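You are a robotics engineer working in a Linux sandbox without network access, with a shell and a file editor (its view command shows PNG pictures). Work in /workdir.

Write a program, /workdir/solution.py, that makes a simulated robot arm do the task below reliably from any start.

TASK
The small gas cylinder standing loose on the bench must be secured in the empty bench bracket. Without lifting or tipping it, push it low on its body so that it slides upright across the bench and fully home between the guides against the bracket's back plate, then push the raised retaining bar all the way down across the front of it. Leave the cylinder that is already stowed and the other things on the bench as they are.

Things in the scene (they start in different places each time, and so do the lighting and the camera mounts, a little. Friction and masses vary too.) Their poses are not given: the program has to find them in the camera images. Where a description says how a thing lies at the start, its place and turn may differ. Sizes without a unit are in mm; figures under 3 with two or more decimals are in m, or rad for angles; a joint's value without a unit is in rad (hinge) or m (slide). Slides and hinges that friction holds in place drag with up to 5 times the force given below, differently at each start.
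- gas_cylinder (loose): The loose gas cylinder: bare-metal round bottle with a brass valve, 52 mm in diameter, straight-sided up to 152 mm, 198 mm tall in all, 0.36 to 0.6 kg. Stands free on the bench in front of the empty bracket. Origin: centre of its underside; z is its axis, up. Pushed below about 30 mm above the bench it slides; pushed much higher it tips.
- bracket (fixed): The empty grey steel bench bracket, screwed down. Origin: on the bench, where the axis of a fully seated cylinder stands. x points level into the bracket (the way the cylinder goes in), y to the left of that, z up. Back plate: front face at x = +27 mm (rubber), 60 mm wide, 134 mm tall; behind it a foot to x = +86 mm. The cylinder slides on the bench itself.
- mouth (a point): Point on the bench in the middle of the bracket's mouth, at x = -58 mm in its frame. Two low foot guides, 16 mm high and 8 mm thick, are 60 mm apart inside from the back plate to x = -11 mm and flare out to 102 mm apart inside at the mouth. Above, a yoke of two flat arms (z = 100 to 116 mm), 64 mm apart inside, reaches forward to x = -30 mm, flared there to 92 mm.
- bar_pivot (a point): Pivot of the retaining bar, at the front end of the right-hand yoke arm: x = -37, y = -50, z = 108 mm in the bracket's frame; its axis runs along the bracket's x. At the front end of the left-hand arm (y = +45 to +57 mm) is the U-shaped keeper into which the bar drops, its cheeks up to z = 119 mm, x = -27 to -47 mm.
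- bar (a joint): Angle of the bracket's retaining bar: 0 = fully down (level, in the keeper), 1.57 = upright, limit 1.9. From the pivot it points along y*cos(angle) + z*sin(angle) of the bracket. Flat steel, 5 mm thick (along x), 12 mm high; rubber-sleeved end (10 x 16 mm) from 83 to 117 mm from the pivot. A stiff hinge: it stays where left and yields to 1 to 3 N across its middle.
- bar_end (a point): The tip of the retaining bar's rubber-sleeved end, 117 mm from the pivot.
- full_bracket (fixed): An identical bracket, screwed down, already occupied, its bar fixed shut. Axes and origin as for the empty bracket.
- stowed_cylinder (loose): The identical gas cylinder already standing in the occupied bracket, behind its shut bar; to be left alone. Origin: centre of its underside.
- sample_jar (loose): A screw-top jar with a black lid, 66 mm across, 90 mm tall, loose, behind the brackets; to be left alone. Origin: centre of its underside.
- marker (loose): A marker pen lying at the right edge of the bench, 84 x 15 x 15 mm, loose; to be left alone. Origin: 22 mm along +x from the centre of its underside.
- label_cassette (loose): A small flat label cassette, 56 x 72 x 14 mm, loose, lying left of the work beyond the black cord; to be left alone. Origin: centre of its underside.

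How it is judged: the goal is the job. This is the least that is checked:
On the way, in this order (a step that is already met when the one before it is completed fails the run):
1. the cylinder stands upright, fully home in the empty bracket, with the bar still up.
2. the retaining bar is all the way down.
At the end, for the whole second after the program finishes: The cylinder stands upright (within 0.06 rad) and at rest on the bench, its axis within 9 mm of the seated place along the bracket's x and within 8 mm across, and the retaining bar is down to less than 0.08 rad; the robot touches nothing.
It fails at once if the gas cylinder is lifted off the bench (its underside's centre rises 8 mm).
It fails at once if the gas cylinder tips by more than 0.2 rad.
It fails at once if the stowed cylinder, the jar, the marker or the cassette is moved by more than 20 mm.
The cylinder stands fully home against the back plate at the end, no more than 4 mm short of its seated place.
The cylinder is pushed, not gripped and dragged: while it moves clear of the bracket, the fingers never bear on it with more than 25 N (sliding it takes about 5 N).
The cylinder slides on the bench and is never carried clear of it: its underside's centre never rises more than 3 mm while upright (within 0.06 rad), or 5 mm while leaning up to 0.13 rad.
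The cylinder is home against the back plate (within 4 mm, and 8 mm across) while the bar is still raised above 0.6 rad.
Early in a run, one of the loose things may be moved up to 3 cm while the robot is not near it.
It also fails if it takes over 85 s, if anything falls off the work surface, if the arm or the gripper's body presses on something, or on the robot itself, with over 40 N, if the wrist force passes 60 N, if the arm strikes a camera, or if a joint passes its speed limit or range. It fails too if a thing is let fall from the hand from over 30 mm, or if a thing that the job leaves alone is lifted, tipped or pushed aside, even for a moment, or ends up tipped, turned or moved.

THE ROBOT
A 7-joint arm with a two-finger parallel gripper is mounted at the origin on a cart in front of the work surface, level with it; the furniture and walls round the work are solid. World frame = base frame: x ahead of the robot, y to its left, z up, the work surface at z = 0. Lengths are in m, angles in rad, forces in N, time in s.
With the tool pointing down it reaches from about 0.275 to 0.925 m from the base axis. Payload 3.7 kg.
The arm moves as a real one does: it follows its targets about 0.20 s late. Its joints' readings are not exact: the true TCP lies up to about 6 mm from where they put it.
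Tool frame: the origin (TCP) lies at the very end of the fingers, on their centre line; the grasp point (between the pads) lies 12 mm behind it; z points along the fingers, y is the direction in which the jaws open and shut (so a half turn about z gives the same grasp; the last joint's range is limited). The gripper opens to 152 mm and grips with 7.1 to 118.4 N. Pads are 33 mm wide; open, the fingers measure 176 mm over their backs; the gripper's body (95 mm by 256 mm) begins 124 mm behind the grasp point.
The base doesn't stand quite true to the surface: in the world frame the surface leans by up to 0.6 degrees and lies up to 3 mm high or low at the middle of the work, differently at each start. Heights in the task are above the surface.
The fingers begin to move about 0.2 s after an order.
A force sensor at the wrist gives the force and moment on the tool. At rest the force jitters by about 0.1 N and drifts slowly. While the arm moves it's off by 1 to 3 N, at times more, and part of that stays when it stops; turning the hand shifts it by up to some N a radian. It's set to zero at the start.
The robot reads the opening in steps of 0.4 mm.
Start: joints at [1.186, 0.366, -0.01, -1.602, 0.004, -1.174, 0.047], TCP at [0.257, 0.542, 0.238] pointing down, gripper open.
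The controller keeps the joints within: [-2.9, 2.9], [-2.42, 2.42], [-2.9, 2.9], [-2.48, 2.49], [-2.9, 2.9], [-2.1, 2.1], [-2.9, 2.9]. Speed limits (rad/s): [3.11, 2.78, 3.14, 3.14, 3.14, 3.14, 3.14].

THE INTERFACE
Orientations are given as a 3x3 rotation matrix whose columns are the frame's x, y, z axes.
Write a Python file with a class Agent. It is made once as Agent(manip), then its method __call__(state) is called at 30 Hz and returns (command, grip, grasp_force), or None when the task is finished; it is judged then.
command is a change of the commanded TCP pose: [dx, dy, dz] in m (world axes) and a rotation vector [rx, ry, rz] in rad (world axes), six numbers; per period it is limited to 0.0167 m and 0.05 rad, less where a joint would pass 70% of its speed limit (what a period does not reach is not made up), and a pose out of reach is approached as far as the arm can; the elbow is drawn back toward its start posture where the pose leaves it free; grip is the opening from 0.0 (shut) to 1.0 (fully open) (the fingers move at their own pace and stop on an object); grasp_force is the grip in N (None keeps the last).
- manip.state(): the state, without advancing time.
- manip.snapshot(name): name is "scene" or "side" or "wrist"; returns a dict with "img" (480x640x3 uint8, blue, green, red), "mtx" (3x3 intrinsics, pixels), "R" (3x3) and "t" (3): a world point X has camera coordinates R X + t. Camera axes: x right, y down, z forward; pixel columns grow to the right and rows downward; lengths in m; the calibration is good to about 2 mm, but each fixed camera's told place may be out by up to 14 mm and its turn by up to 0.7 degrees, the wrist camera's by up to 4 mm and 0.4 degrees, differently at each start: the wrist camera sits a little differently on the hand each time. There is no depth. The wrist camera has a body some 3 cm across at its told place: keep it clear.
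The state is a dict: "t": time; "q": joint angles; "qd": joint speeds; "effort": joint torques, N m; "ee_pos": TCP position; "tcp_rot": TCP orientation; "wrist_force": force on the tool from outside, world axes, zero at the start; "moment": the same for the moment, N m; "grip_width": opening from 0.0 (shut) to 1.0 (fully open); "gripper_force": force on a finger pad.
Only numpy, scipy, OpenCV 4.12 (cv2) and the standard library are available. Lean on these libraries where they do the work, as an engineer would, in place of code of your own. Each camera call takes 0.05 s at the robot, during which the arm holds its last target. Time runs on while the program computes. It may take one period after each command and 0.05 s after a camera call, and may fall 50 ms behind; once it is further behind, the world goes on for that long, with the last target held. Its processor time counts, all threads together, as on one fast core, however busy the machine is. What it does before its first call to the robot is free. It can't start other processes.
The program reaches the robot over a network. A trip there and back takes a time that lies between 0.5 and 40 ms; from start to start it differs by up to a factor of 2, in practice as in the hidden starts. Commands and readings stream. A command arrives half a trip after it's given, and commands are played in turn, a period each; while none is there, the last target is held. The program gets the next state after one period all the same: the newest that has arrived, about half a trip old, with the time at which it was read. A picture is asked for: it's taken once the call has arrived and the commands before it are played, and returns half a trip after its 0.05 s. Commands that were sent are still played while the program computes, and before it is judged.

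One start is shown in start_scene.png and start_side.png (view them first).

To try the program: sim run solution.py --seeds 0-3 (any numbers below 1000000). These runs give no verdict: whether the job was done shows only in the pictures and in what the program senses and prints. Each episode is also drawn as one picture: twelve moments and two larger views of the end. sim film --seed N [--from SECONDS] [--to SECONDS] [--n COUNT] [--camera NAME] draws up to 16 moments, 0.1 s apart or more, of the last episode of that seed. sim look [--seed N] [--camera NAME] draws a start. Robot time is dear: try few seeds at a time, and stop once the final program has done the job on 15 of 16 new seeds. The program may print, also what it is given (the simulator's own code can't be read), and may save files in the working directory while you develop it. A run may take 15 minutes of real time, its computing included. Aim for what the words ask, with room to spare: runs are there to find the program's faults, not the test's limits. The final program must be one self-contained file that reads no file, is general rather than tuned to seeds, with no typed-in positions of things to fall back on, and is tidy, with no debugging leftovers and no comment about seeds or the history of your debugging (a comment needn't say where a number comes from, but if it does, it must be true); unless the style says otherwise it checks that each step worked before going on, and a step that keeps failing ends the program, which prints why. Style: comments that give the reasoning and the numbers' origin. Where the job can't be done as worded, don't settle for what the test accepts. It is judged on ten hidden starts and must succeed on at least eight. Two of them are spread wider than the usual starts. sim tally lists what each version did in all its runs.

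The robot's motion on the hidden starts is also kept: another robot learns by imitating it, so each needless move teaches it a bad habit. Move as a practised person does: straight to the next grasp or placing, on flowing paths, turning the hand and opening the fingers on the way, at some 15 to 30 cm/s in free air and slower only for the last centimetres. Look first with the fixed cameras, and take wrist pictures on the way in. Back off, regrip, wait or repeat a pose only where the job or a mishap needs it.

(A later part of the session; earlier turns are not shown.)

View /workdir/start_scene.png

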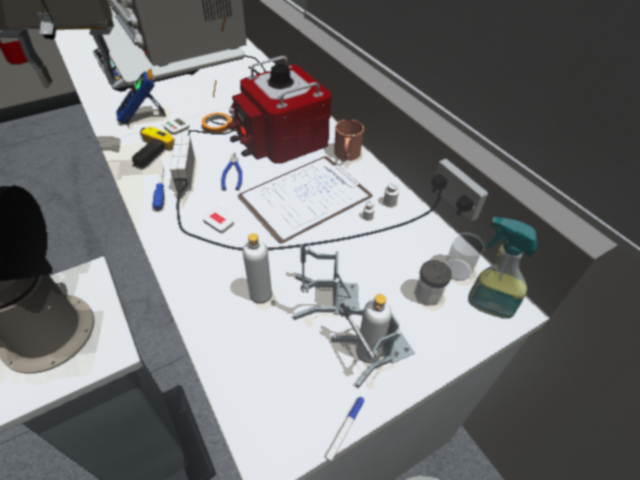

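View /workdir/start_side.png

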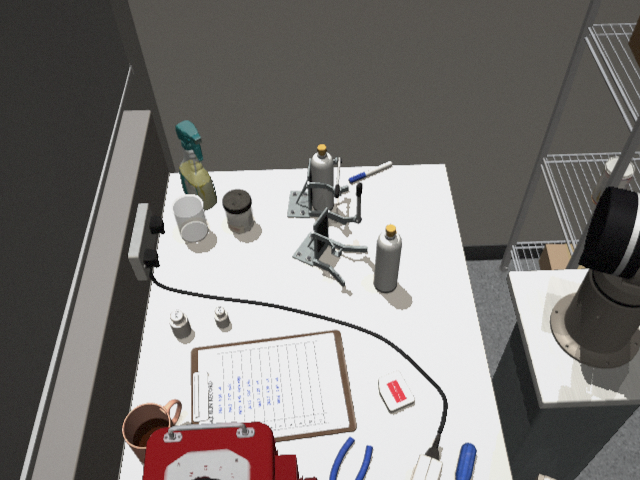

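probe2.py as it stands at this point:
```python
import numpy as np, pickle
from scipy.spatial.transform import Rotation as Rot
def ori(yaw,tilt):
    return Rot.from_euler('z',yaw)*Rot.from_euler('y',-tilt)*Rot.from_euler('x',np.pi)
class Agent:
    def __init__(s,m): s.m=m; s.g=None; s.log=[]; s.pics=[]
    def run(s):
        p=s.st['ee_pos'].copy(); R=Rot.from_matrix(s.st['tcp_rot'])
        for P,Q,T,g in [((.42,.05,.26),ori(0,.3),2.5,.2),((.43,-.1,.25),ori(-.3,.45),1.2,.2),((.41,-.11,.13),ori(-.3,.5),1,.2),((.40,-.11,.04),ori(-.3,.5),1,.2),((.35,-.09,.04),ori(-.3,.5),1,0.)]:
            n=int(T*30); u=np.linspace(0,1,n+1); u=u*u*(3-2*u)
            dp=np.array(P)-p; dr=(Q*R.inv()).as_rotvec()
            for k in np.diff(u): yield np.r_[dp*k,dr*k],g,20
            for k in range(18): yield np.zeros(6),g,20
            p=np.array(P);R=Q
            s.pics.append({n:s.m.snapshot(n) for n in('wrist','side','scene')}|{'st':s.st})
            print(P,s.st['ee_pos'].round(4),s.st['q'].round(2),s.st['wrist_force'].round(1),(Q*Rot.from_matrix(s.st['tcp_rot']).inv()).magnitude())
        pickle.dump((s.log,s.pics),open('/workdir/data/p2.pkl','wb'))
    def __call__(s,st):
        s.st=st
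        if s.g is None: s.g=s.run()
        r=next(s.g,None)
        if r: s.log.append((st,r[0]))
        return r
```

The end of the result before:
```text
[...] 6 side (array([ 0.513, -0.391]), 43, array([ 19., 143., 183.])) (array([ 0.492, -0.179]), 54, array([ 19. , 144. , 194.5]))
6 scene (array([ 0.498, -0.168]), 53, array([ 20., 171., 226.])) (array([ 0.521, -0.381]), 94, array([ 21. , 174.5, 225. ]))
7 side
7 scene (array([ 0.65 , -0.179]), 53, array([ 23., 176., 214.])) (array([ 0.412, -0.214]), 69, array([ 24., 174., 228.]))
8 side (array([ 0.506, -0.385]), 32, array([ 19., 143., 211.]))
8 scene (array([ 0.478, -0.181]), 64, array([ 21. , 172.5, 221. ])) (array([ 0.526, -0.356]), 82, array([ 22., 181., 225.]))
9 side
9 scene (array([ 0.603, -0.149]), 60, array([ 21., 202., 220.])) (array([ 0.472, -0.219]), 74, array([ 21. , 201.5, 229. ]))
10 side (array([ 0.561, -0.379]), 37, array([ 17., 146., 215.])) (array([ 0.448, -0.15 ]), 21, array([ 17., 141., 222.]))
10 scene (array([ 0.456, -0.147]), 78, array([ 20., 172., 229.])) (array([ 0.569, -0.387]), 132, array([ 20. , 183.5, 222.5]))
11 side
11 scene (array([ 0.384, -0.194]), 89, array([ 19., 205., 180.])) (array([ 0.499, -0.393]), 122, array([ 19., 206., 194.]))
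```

```bash
cd /workdir; sim run probe2.py --seeds 4; ls pics
```

```text
seed 4: ran (12.2 s)
  peaks (forces smoothed over 0.04 s; joint_speed as a share of its limit): {'wrist_N': 1.33, 'joint_speed': 0.69}
  printed:
    (0.42, 0.05, 0.26) [0.4206 0.0496 0.2609] [ 0.73 -0.12 -0.39 -2.16 -0.2  -0.82  0.45] [-0.6  4.5 -1.4] 0.0030907664861734322
    (0.43, -0.1, 0.25) [ 0.4299 -0.1015  0.251 ] [ 0.42 -0.17 -0.4  -2.29 -0.36 -0.6   0.58] [ 0.1  5.9 -2. ] 0.004566111619003594
    (0.41, -0.11, 0.13) [ 0.4088 -0.1084  0.1365] [ 0.8   0.15 -0.86 -2.48 -0.12 -0.09  0.39] [ 0.4  5.4 -1.8] 0.008454298781108215
    (0.4, -0.11, 0.04) [ 0.4031 -0.1096  0.0811] [ 0.07  0.18 -0.39 -2.47  1.47 -0.07 -1.46] [-0.1  5.2 -1.8] 0.009845712770884512
    (0.35, -0.09, 0.04) [ 0.3565 -0.0893  0.0844] [ 0.79  0.6  -1.3  -2.48  1.71 -0.59 -1.58] [-0.1  5.3 -2. ] 0.01927292465015165
seed 4 drawn, picture: /workdir/pics/film_13_4.png
1 run
film_13_4.png
look_1.png
look_2.png
look_3.png
```

View /workdir/pics/film_13_4.png

```bash
cd /workdir; cat > k.py <<'E'
import pickle,cv2,numpy as np
from scipy.optimize import least_squares
from scipy.spatial.transform import Rotation as Rot
np.set_printoptions(precision=4,suppress=True,linewidth=200)
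log,pics=pickle.load(open('data/p2.pkl','rb'))
cv2.imwrite('m.png',np.vstack([np.hstack([pics[i][n]['img'] for n in('wrist','side','scene')]) for i in (0,1,2,4)]))
Q=np.array([s['q'] for s,_ in log]);P=np.array([s['ee_pos'] for s,_ in log]);Rs=np.array([s['tcp_rot'] for s,_ in log])
import itertools
for sg in itertools.product([1,-1],repeat=3):
    ax=[('z',1),('y',1),('z',1),('y',-1),('z',sg[0]),('y',sg[1]),('z',sg[2])]
    R=Rot.identity(len(Q));L=[np.tile(np.eye(3),(len(Q),1,1))]
    for j,(a,s) in enumerate(ax): R=R*Rot.from_euler(a,s*Q[:,j]);L.append(R.as_matrix())
    off=R.inv()*Rot.from_matrix(Rs); e=(off*off[0].inv()).magnitude().max()
    print(sg,e,off[0].as_rotvec())
    if e<.02:
        A=np.concatenate([L[0][:,:,2:],L[1][:,:,:1],L[2][:,:,2:],L[3][:,:,:1],L[4][:,:,:1],L[4][:,:,2:],L[6][:,:,:1],L[6][:,:,2:]],2).reshape(-1,8)
        x=np.linalg.lstsq(A,P.ravel(),rcond=None)[0];print(x,np.abs(A@x-P.ravel()).max())
for p in pics:
    c=p['wrist'];s=p['st'];print(s['tcp_rot'].T@(-c['R'].T@c['t']-s['ee_pos']),(c['R']@s['tcp_rot']).ravel(),s['grip_width'])
C=P[0]+np.cumsum([c[:3] for _,c in log],0)
for i in range(0,150,4):print(round(log[i][0]['t'],3),C[i],P[i],log[i][0]['wrist_force'],log[i][0]['grip_width'])
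E
python3 k.py
```

View /workdir/m.png

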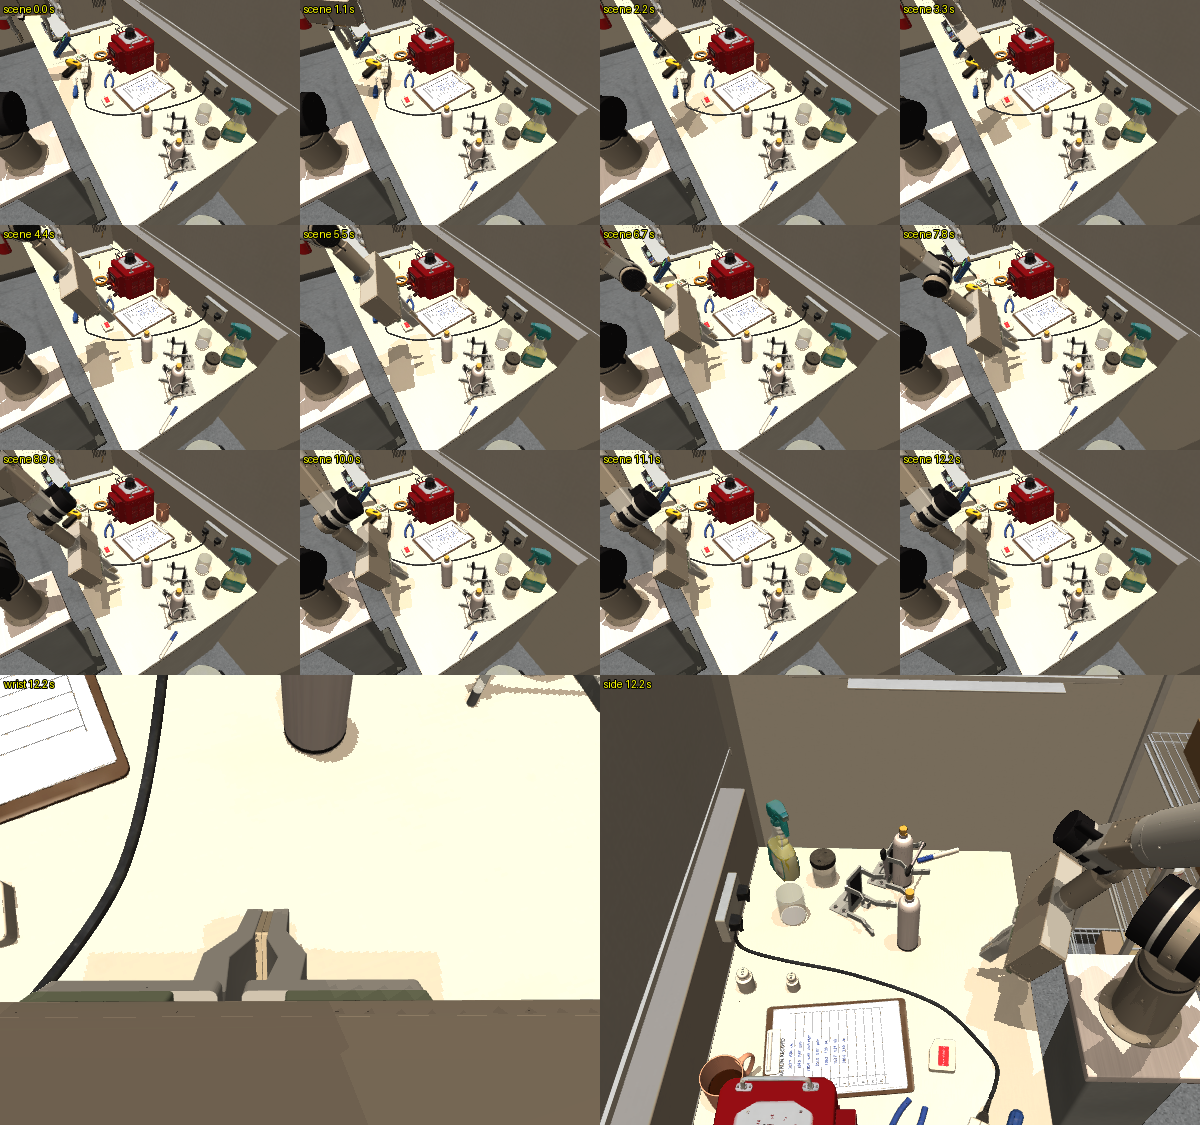

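```text
(1, 1, 1) 2.554521448969211 [ 2.894  -0.1354  1.215 ]
(1, 1, -1) 2.9713780835618846 [-2.8643 -0.     -1.1999]
(1, -1, 1) 7.714606765590728e-16 [-0.     -0.      3.1416]
[ 0.485  -0.0373  0.6539 -0.065   0.1304  0.5794  0.0109  0.5155] 0.05353538181734313
(1, -1, -1) 3.13789333242353 [ 0.      0.     -3.0481]
(-1, 1, 1) 3.1358868515174136 [-2.8865  0.1351 -1.2118]
(-1, 1, -1) 2.5168891425647226 [-2.857   0.     -1.1962]
(-1, -1, 1) 3.1384217113515036 [-0.0005 -0.0117 -3.1384]
(-1, -1, -1) 1.1758063064461892 [ 0.     -0.0114 -3.0449]
[ 0.0725  0.0184 -0.2427] [-0.0001  1.     -0.0004 -0.979  -0.0002 -0.2039 -0.2039  0.0004  0.979 ] 0.19942287513116475
[ 0.0726  0.0181 -0.2428] [ 0.0012  1.     -0.0007 -0.979   0.001  -0.2036 -0.2036  0.0009  0.979 ] 0.19942287513116475
[ 0.0724  0.0184 -0.2427] [ 0.0004  1.     -0.0009 -0.979   0.0002 -0.2041 -0.2041  0.001   0.979 ] 0.19942287513116475
[ 0.0726  0.0185 -0.2427] [-0.0002  1.     -0.0004 -0.979  -0.0002 -0.2038 -0.2038  0.0003  0.979 ] 0.19942287513116475
[ 0.0725  0.0184 -0.2427] [ 0.0006  1.     -0.0011 -0.979   0.0003 -0.2041 -0.2041  0.0012  0.979 ] 0.0023740818467995802
0.0 [0.2569 0.5415 0.2378] [0.2568 0.5417 0.2378] [0. 0. 0.] 0.9994884575026234
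0.117 [0.2588 0.5355 0.238 ] [0.2568 0.5417 0.2378] [ 0.0597 -0.0943 -0.1195] 0.9994884575026234
0.25 [0.2633 0.5222 0.2386] [0.2568 0.5416 0.2379] [0.7927 1.4768 0.3991] 0.9828698845750262
0.383 [0.2698 0.5025 0.2395] [0.2582 0.5356 0.238 ] [-1.2737  1.356  -0.7962] 0.8166841552990556
0.517 [0.2781 0.4774 0.2407] [0.2631 0.5211 0.2391] [ 0.0019  1.3781 -0.3193] 0.6196353620146905
0.65 [0.288  0.4477 0.242 ] [0.269  0.5015 0.2405] [-0.1309  0.739   0.0482] 0.4225865687303253
0.783 [0.2991 0.4142 0.2435] [0.2756 0.4775 0.2418] [-0.4368  1.4855 -0.162 ] 0.23740818467995803
0.917 [0.3111 0.378  0.2452] [0.2857 0.4482 0.2433] [ 0.2963  2.1183 -0.9499] 0.20179695697796432
1.05 [0.3238 0.3399 0.2469] [0.2971 0.415  0.245 ] [-0.2534  2.7038  0.2533] 0.19942287513116475
1.183 [0.3367 0.3008 0.2487] [0.3094 0.3791 0.2468] [-1.134   2.423  -0.1931] 0.19942287513116475
1.317 [0.3498 0.2615 0.2504] [0.3223 0.3413 0.2486] [-0.3752  2.3697 -1.3084] 0.19942287513116475
1.45 [0.3625 0.2231 0.2522] [0.3355 0.3025 0.2504] [ 0.6503  2.2599 -1.4331] 0.19942287513116475
1.583 [0.3747 0.1863 0.2538] [0.3486 0.2636 0.2521] [-0.9     1.8883 -1.1898] 0.19942287513116475
1.717 [0.3861 0.1521 0.2554] [0.3625 0.2246 0.2538] [-1.3138  1.6858 -1.1059] 0.19942287513116475
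1.85 [0.3963 0.1214 0.2568] [0.3755 0.1871 0.2551] [ 0.0294  3.6383 -1.0433] 0.19942287513116475
1.983 [0.4051 0.095  0.258 ] [0.3867 0.1529 0.2564] [-0.1267  3.381  -0.0978] 0.19942287513116475
2.117 [0.4121 0.0739 0.2589] [0.3966 0.1224 0.2577] [-1.583   3.43   -0.0652] 0.19942287513116475
2.25 [0.417  0.0589 0.2596] [0.405  0.0962 0.2587] [-0.9962  3.0128 -1.0964] 0.19942287513116475
2.383 [0.4197 0.051  0.26  ] [0.4116 0.0752 0.2596] [-0.1672  3.1779 -1.5608] 0.19942287513116475
2.517 [0.42 0.05 0.26] [0.4166 0.0606 0.2602] [-0.6042  4.2955 -0.9448] 0.19942287513116475
2.65 [0.42 0.05 0.26] [0.4193 0.05   0.2604] [-0.606   3.1745 -0.6407] 0.19942287513116475
2.783 [0.42 0.05 0.26] [0.4204 0.0475 0.2607] [-0.7952  4.3012 -1.0365] 0.19942287513116475
2.917 [0.42 0.05 0.26] [0.4211 0.0482 0.2611] [ 0.0814  4.2105 -0.8546] 0.19942287513116475
3.05 [0.42 0.05 0.26] [0.4207 0.0494 0.2609] [-0.7556  4.5062 -1.4266] 0.19942287513116475
3.425 [0.4203 0.0449 0.2597] [0.4204 0.0502 0.2608] [-0.2506  4.2466 -1.1498] 0.19942287513116475
3.558 [0.4213 0.0311 0.2587] [0.4204 0.0495 0.2606] [-0.2439  4.8335 -0.8241] 0.19942287513116475
3.692 [0.4226 0.0111 0.2574] [0.42   0.0449 0.2594] [-1.1323  6.2748 -1.6569] 0.19942287513116475
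3.825 [ 0.4242 -0.0126  0.2558] [0.4214 0.0301 0.2588] [-0.2288  4.9472 -0.9463] 0.19942287513116475
3.958 [ 0.4258 -0.0374  0.2542] [0.4232 0.0108 0.2579] [-0.8368  4.3748 -2.023 ] 0.19942287513116475
4.092 [ 0.4274 -0.0611  0.2526] [ 0.4254 -0.011   0.2568] [ 0.0152  5.5034 -2.3789] 0.19942287513116475
4.225 [ 0.4287 -0.0811  0.2513] [ 0.4269 -0.0367  0.255 ] [ 0.5247  4.8628 -1.7917] 0.19942287513116475
4.358 [ 0.4297 -0.0949  0.2503] [ 0.4281 -0.0607  0.2533] [-0.1518  5.2267 -2.273 ] 0.19942287513116475
4.492 [ 0.43 -0.1   0.25] [ 0.4291 -0.08    0.252 ] [-0.1892  5.0583 -2.456 ] 0.19942287513116475
4.625 [ 0.43 -0.1   0.25] [ 0.4297 -0.0929  0.2513] [ 0.137   4.7567 -2.1317] 0.19942287513116475
4.758 [ 0.43 -0.1   0.25] [ 0.43   -0.0982  0.2511] [ 0.4772  5.2465 -1.3798] 0.19942287513116475
4.892 [ 0.43 -0.1   0.25] [ 0.4298 -0.1006  0.251 ] [ 0.2269  5.8577 -1.6803] 0.19942287513116475
5.025 [ 0.43 -0.1   0.25] [ 0.4295 -0.1021  0.2508] [-0.0745  5.5037 -1.8729] 0.19942287513116475
5.4 [ 0.4297 -0.1001  0.2485] [ 0.4306 -0.1008  0.2513] [ 0.103   5.6878 -1.8533] 0.19942287513116475
```

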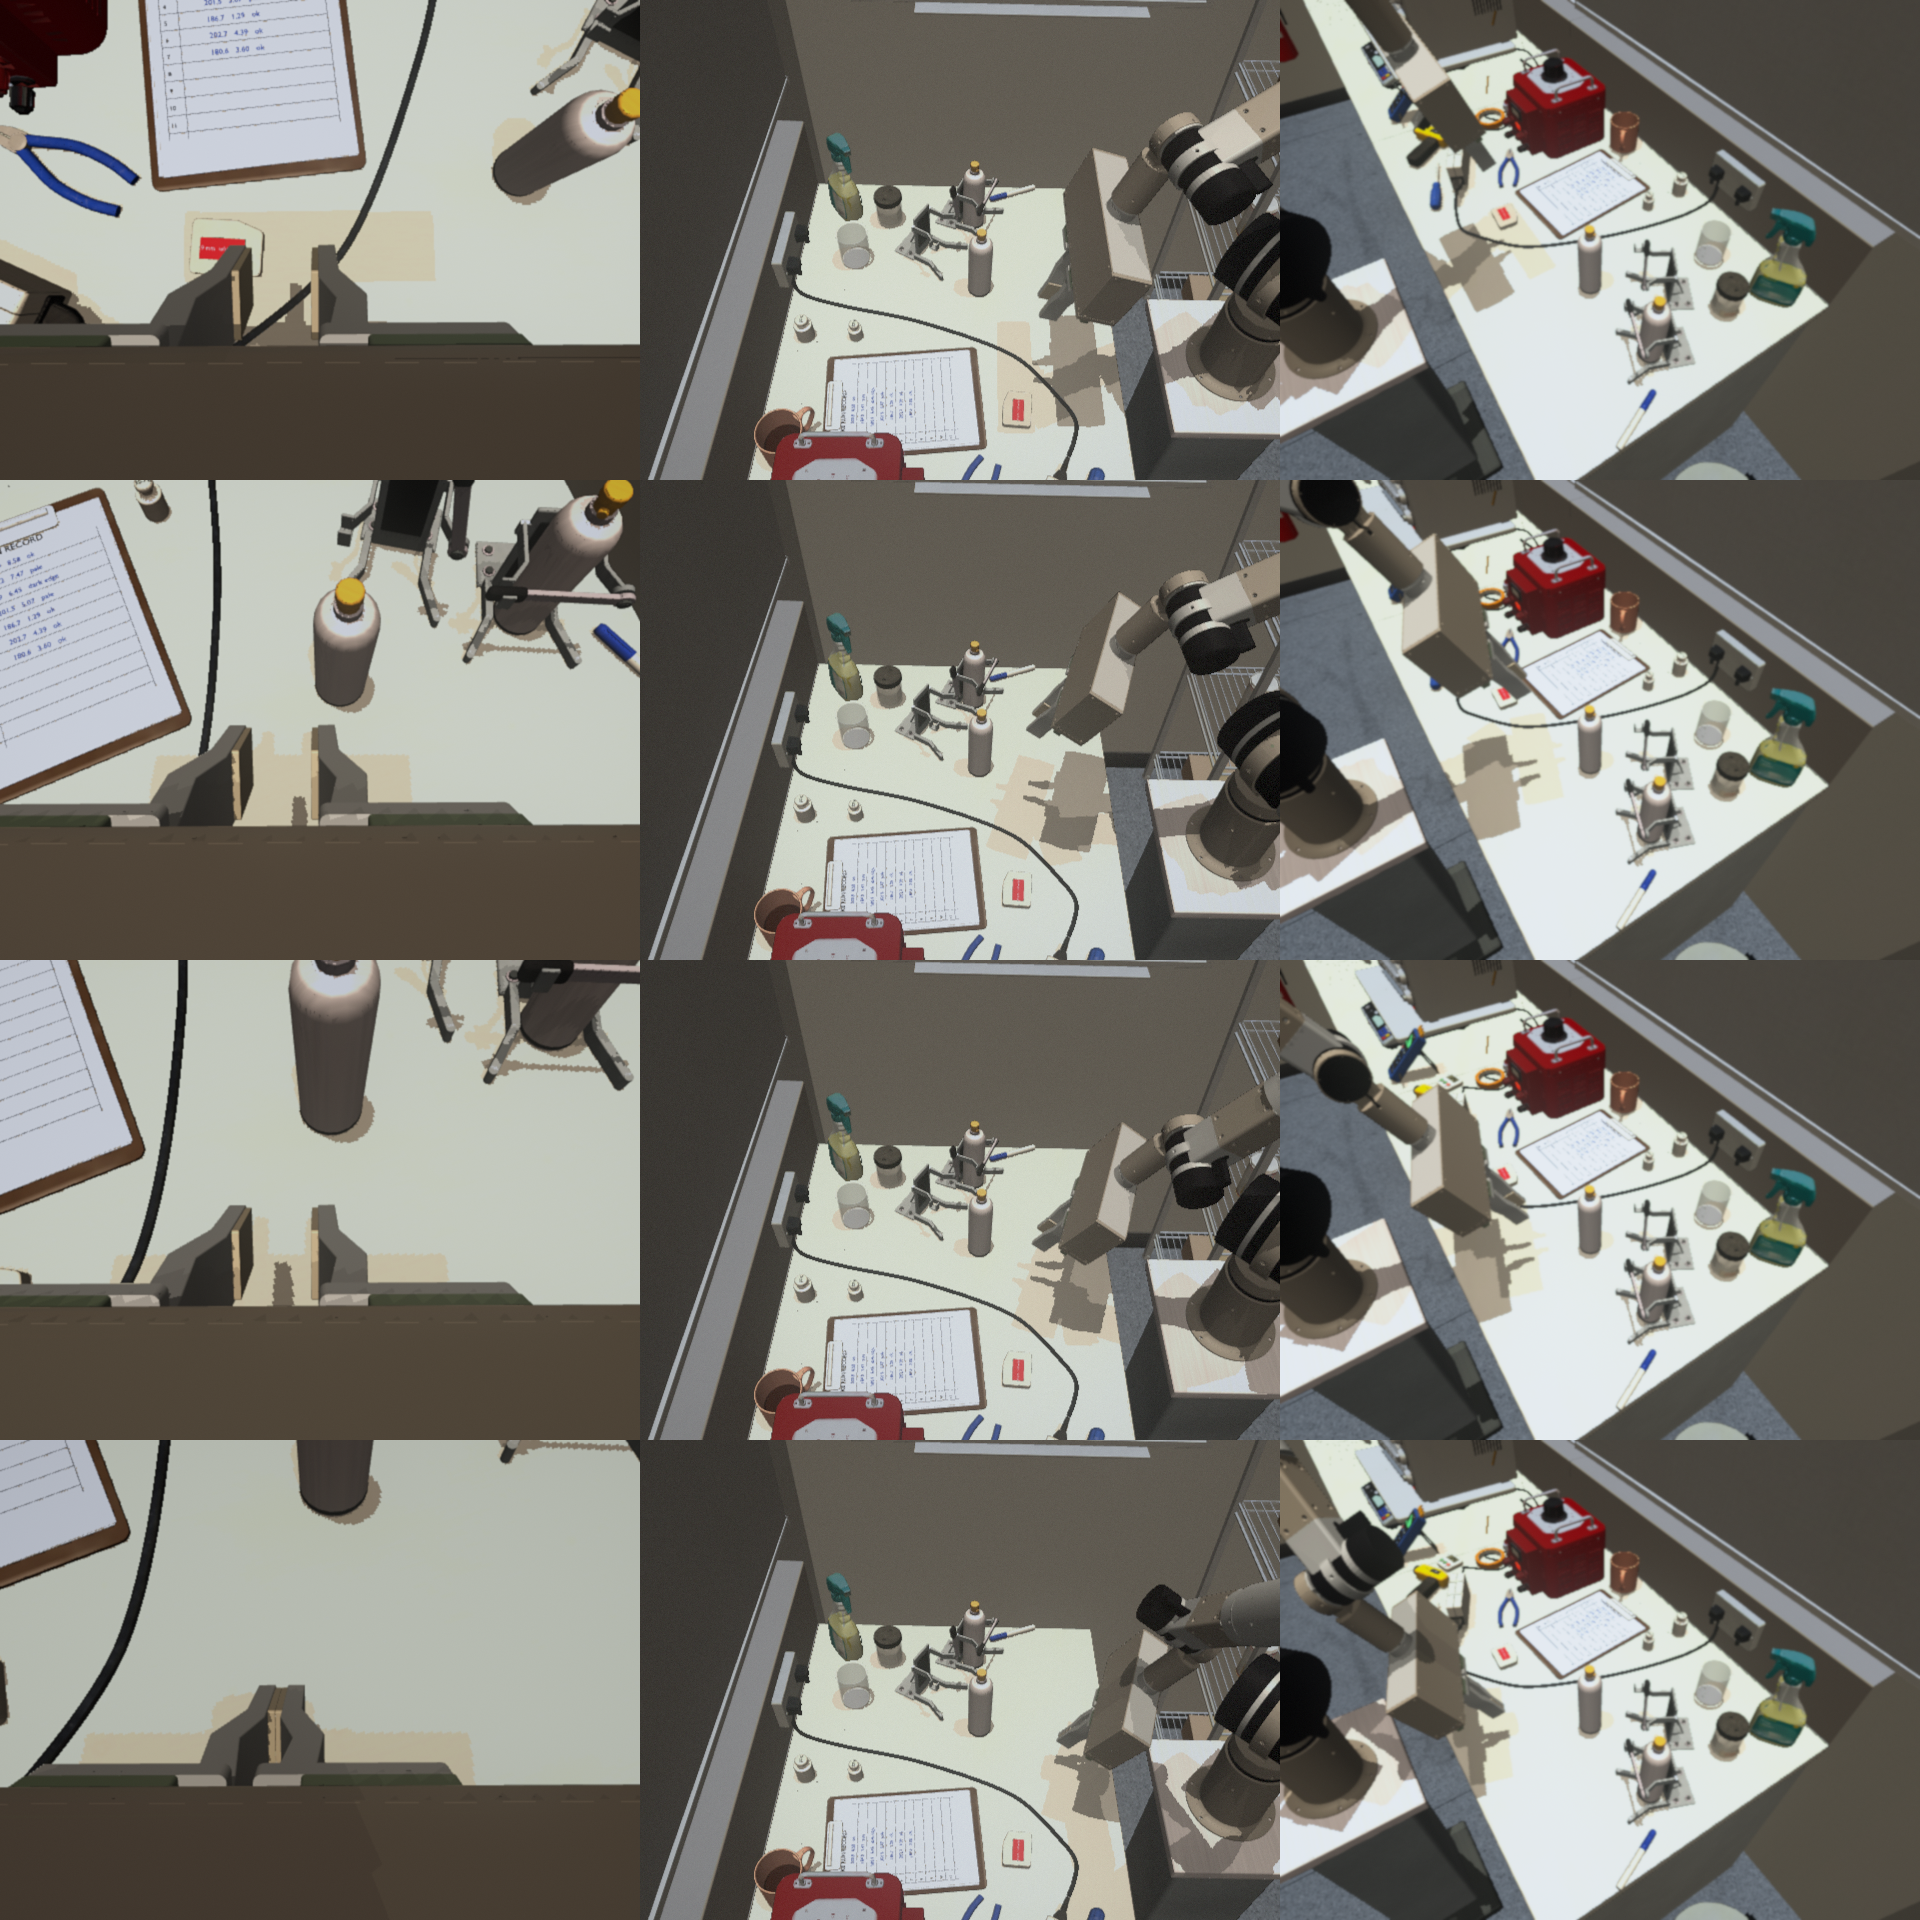

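```bash
cd /workdir; cat > k.py <<'E'
import pickle,cv2,numpy as np
from scipy.spatial.transform import Rotation as Rot
np.set_printoptions(precision=4,suppress=True,linewidth=200)
log,pics=pickle.load(open('data/p2.pkl','rb'))
Q=np.array([s['q'] for s,_ in log]);P=np.array([s['ee_pos'] for s,_ in log])
ax=[('z',1),('y',1),('z',1),('y',-1),('z',1),('y',-1),('z',1)]
R=Rot.identity(len(Q));L=[np.tile(np.eye(3),(len(Q),1,1))]
for j,(a,s) in enumerate(ax): R=R*Rot.from_euler(a,s*Q[:,j]);L.append(R.as_matrix())
cols=[(0,2),(1,0),(1,1),(2,0),(3,0),(3,1),(3,2),(4,0),(5,0),(5,1),(5,2),(6,0),(7,0),(7,1),(7,2)]
A=np.stack([L[i][:,:,k] for i,k in cols],2).reshape(-1,len(cols))
x=np.linalg.lstsq(A,P.ravel(),rcond=None)[0];print(*zip(cols,x.round(4).tolist()),np.abs(A@x-P.ravel()).max())
cv2.imwrite('m.png',np.vstack([cv2.resize(pics[1]['wrist']['img'][0:240,300:640],None,fx=4,fy=4,interpolation=cv2.INTER_CUBIC),cv2.resize(pics[2]['wrist']['img'][220:370,120:460],None,fx=4,fy=4,interpolation=cv2.INTER_CUBIC)]))
E
python3 k.py
```

View /workdir/m.png

```text
((0, 2), 0.3034) ((1, 0), 0.0) ((1, 1), 0.09) ((2, 0), 0.0) ((3, 0), -0.0) ((3, 1), -0.0698) ((3, 2), 0.5506) ((4, 0), 0.0) ((5, 0), -0.0) ((5, 1), -0.0504) ((5, 2), 0.4371) ((6, 0), 0.0) ((7, 0), -0.0) ((7, 1), -0.0) ((7, 2), 0.4102) 1.2490009027033011e-15
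```

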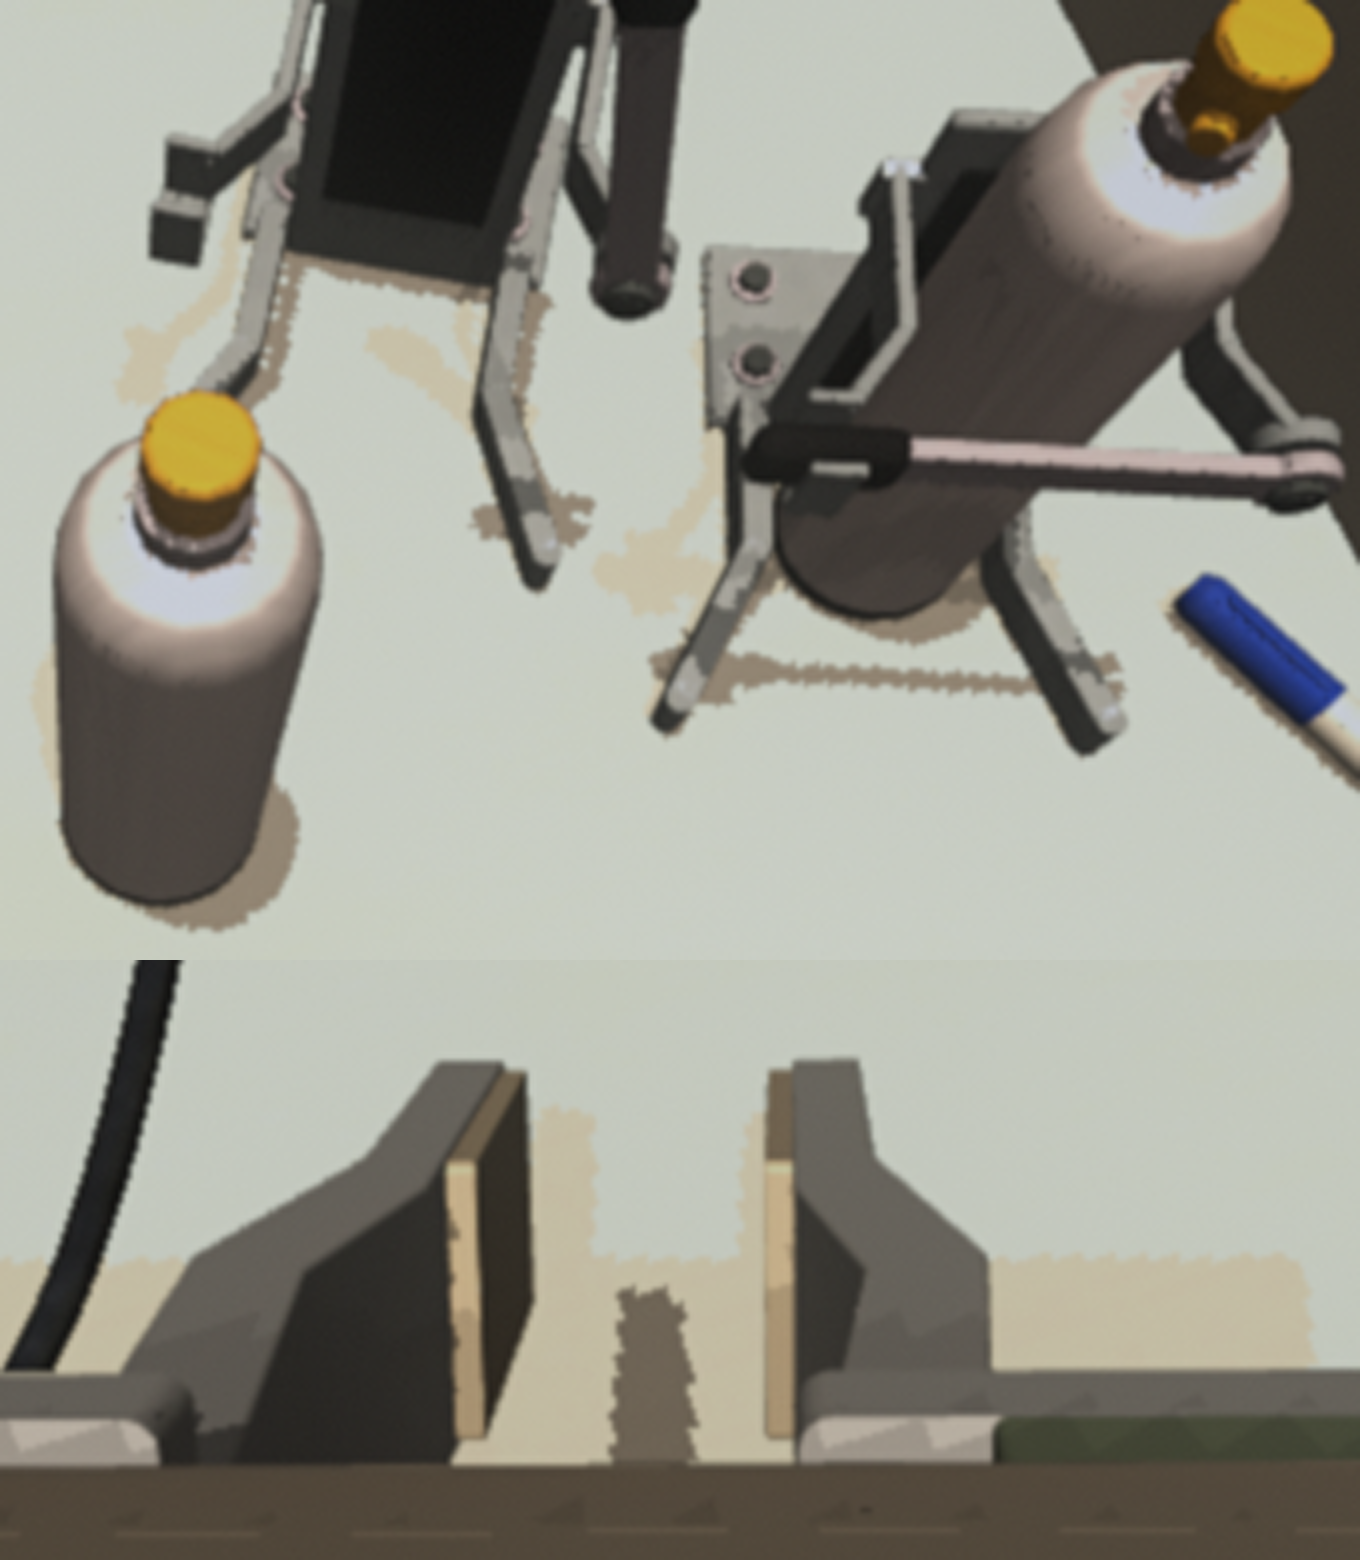

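```bash
cd /workdir; cat > k2.py <<'E'
import pickle,cv2,numpy as np,itertools
np.set_printoptions(precision=4,suppress=True,linewidth=200)
log,pics=pickle.load(open('data/p2.pkl','rb'))
def proj(c,X):
    p=(X@c['R'].T+c['t'])@c['mtx'].T;return p[:,:2]/p[:,2:]
def box(lo,hi):
    V=np.array(list(itertools.product(*zip(lo,hi))))/1e3
    return [V[[i,j]] for i in range(8) for j in range(i) if bin(i^j).count('1')==1]
out=[]
for k,n,(x0,y0) in[(1,'side',(370,90)),(3,'side',(400,130)),(2,'scene',(70,110)),(1,'wrist',(170,200))]:
    p=pics[k];c=p[n];s=p['st'];S=4
    im=cv2.resize(c['img'][y0:y0+200,x0:x0+220],None,fx=S,fy=S,interpolation=cv2.INTER_CUBIC)
    g=s['grip_width']*76
    for e in box((-47.5,-128,-236),(47.5,128,-136))*(n!='wrist')+box((-16.5,g,-60),(16.5,g+12,0))+box((-16.5,-g-12,-60),(16.5,-g,0)):
        u=(proj(c,e@s['tcp_rot'].T+s['ee_pos'])-(x0,y0)+.5)*S-.5
        cv2.line(im,*[tuple(map(int,a.round())) for a in u],(0,0,255),1)
    out.append(im)
print(pics[1]['wrist']['mtx'])
for i in range(12):
    d=pickle.load(open(f'data/s{i}.pkl','rb'));c=d['wrist'];s=d['st'];print(c['mtx'][[0,0,1],[0,2,2]],s['tcp_rot'].T@(-c['R'].T@c['t']-s['ee_pos']),(c['R']@s['tcp_rot'])[2])
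cv2.imwrite('m.png',np.vstack([np.hstack(out[:2]),np.hstack(out[2:])]))
cv2.imwrite('m2.png',np.vstack([np.hstack([pickle.load(open(f'data/s{i*3+j}.pkl','rb'))['wrist']['img'][200:420] for j in range(3)]) for i in range(4)]))
E
python3 k2.py
```

View /workdir/m.png

View /workdir/m2.png

```text
[[502.6429   0.     316.4413]
 [  0.     502.6429 234.6261]
 [  0.       0.       1.    ]]
[502.6429 316.4413 234.6261] [ 0.0725  0.0185 -0.2428] [-0.2038  0.0008  0.979 ]
[502.6429 316.4413 234.6261] [ 0.0725  0.0185 -0.2428] [-0.2038  0.0007  0.979 ]
[502.6429 316.4413 234.6261] [ 0.0725  0.0185 -0.2428] [-0.2039  0.0007  0.979 ]
[502.6429 316.4413 234.6261] [ 0.0725  0.0185 -0.2428] [-0.2038  0.0008  0.979 ]
[502.6429 316.4413 234.6261] [ 0.0725  0.0185 -0.2428] [-0.2039  0.0007  0.979 ]
[502.6429 316.4413 234.6261] [ 0.0725  0.0185 -0.2428] [-0.2038  0.0007  0.979 ]
[502.6429 316.4413 234.6261] [ 0.0725  0.0184 -0.2427] [-0.2039  0.0007  0.979 ]
[502.6429 316.4413 234.6261] [ 0.0725  0.0185 -0.2428] [-0.2037  0.0008  0.979 ]
[502.6429 316.4413 234.6261] [ 0.0725  0.0184 -0.2427] [-0.2039  0.0008  0.979 ]
[502.6429 316.4413 234.6261] [ 0.0725  0.0185 -0.2427] [-0.2039  0.0007  0.979 ]
[502.6429 316.4413 234.6261] [ 0.0725  0.0185 -0.2428] [-0.2038  0.0008  0.979 ]
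[502.6429 316.4413 234.6261] [ 0.0725  0.0185 -0.2428] [-0.2038  0.0007  0.979 ]
```

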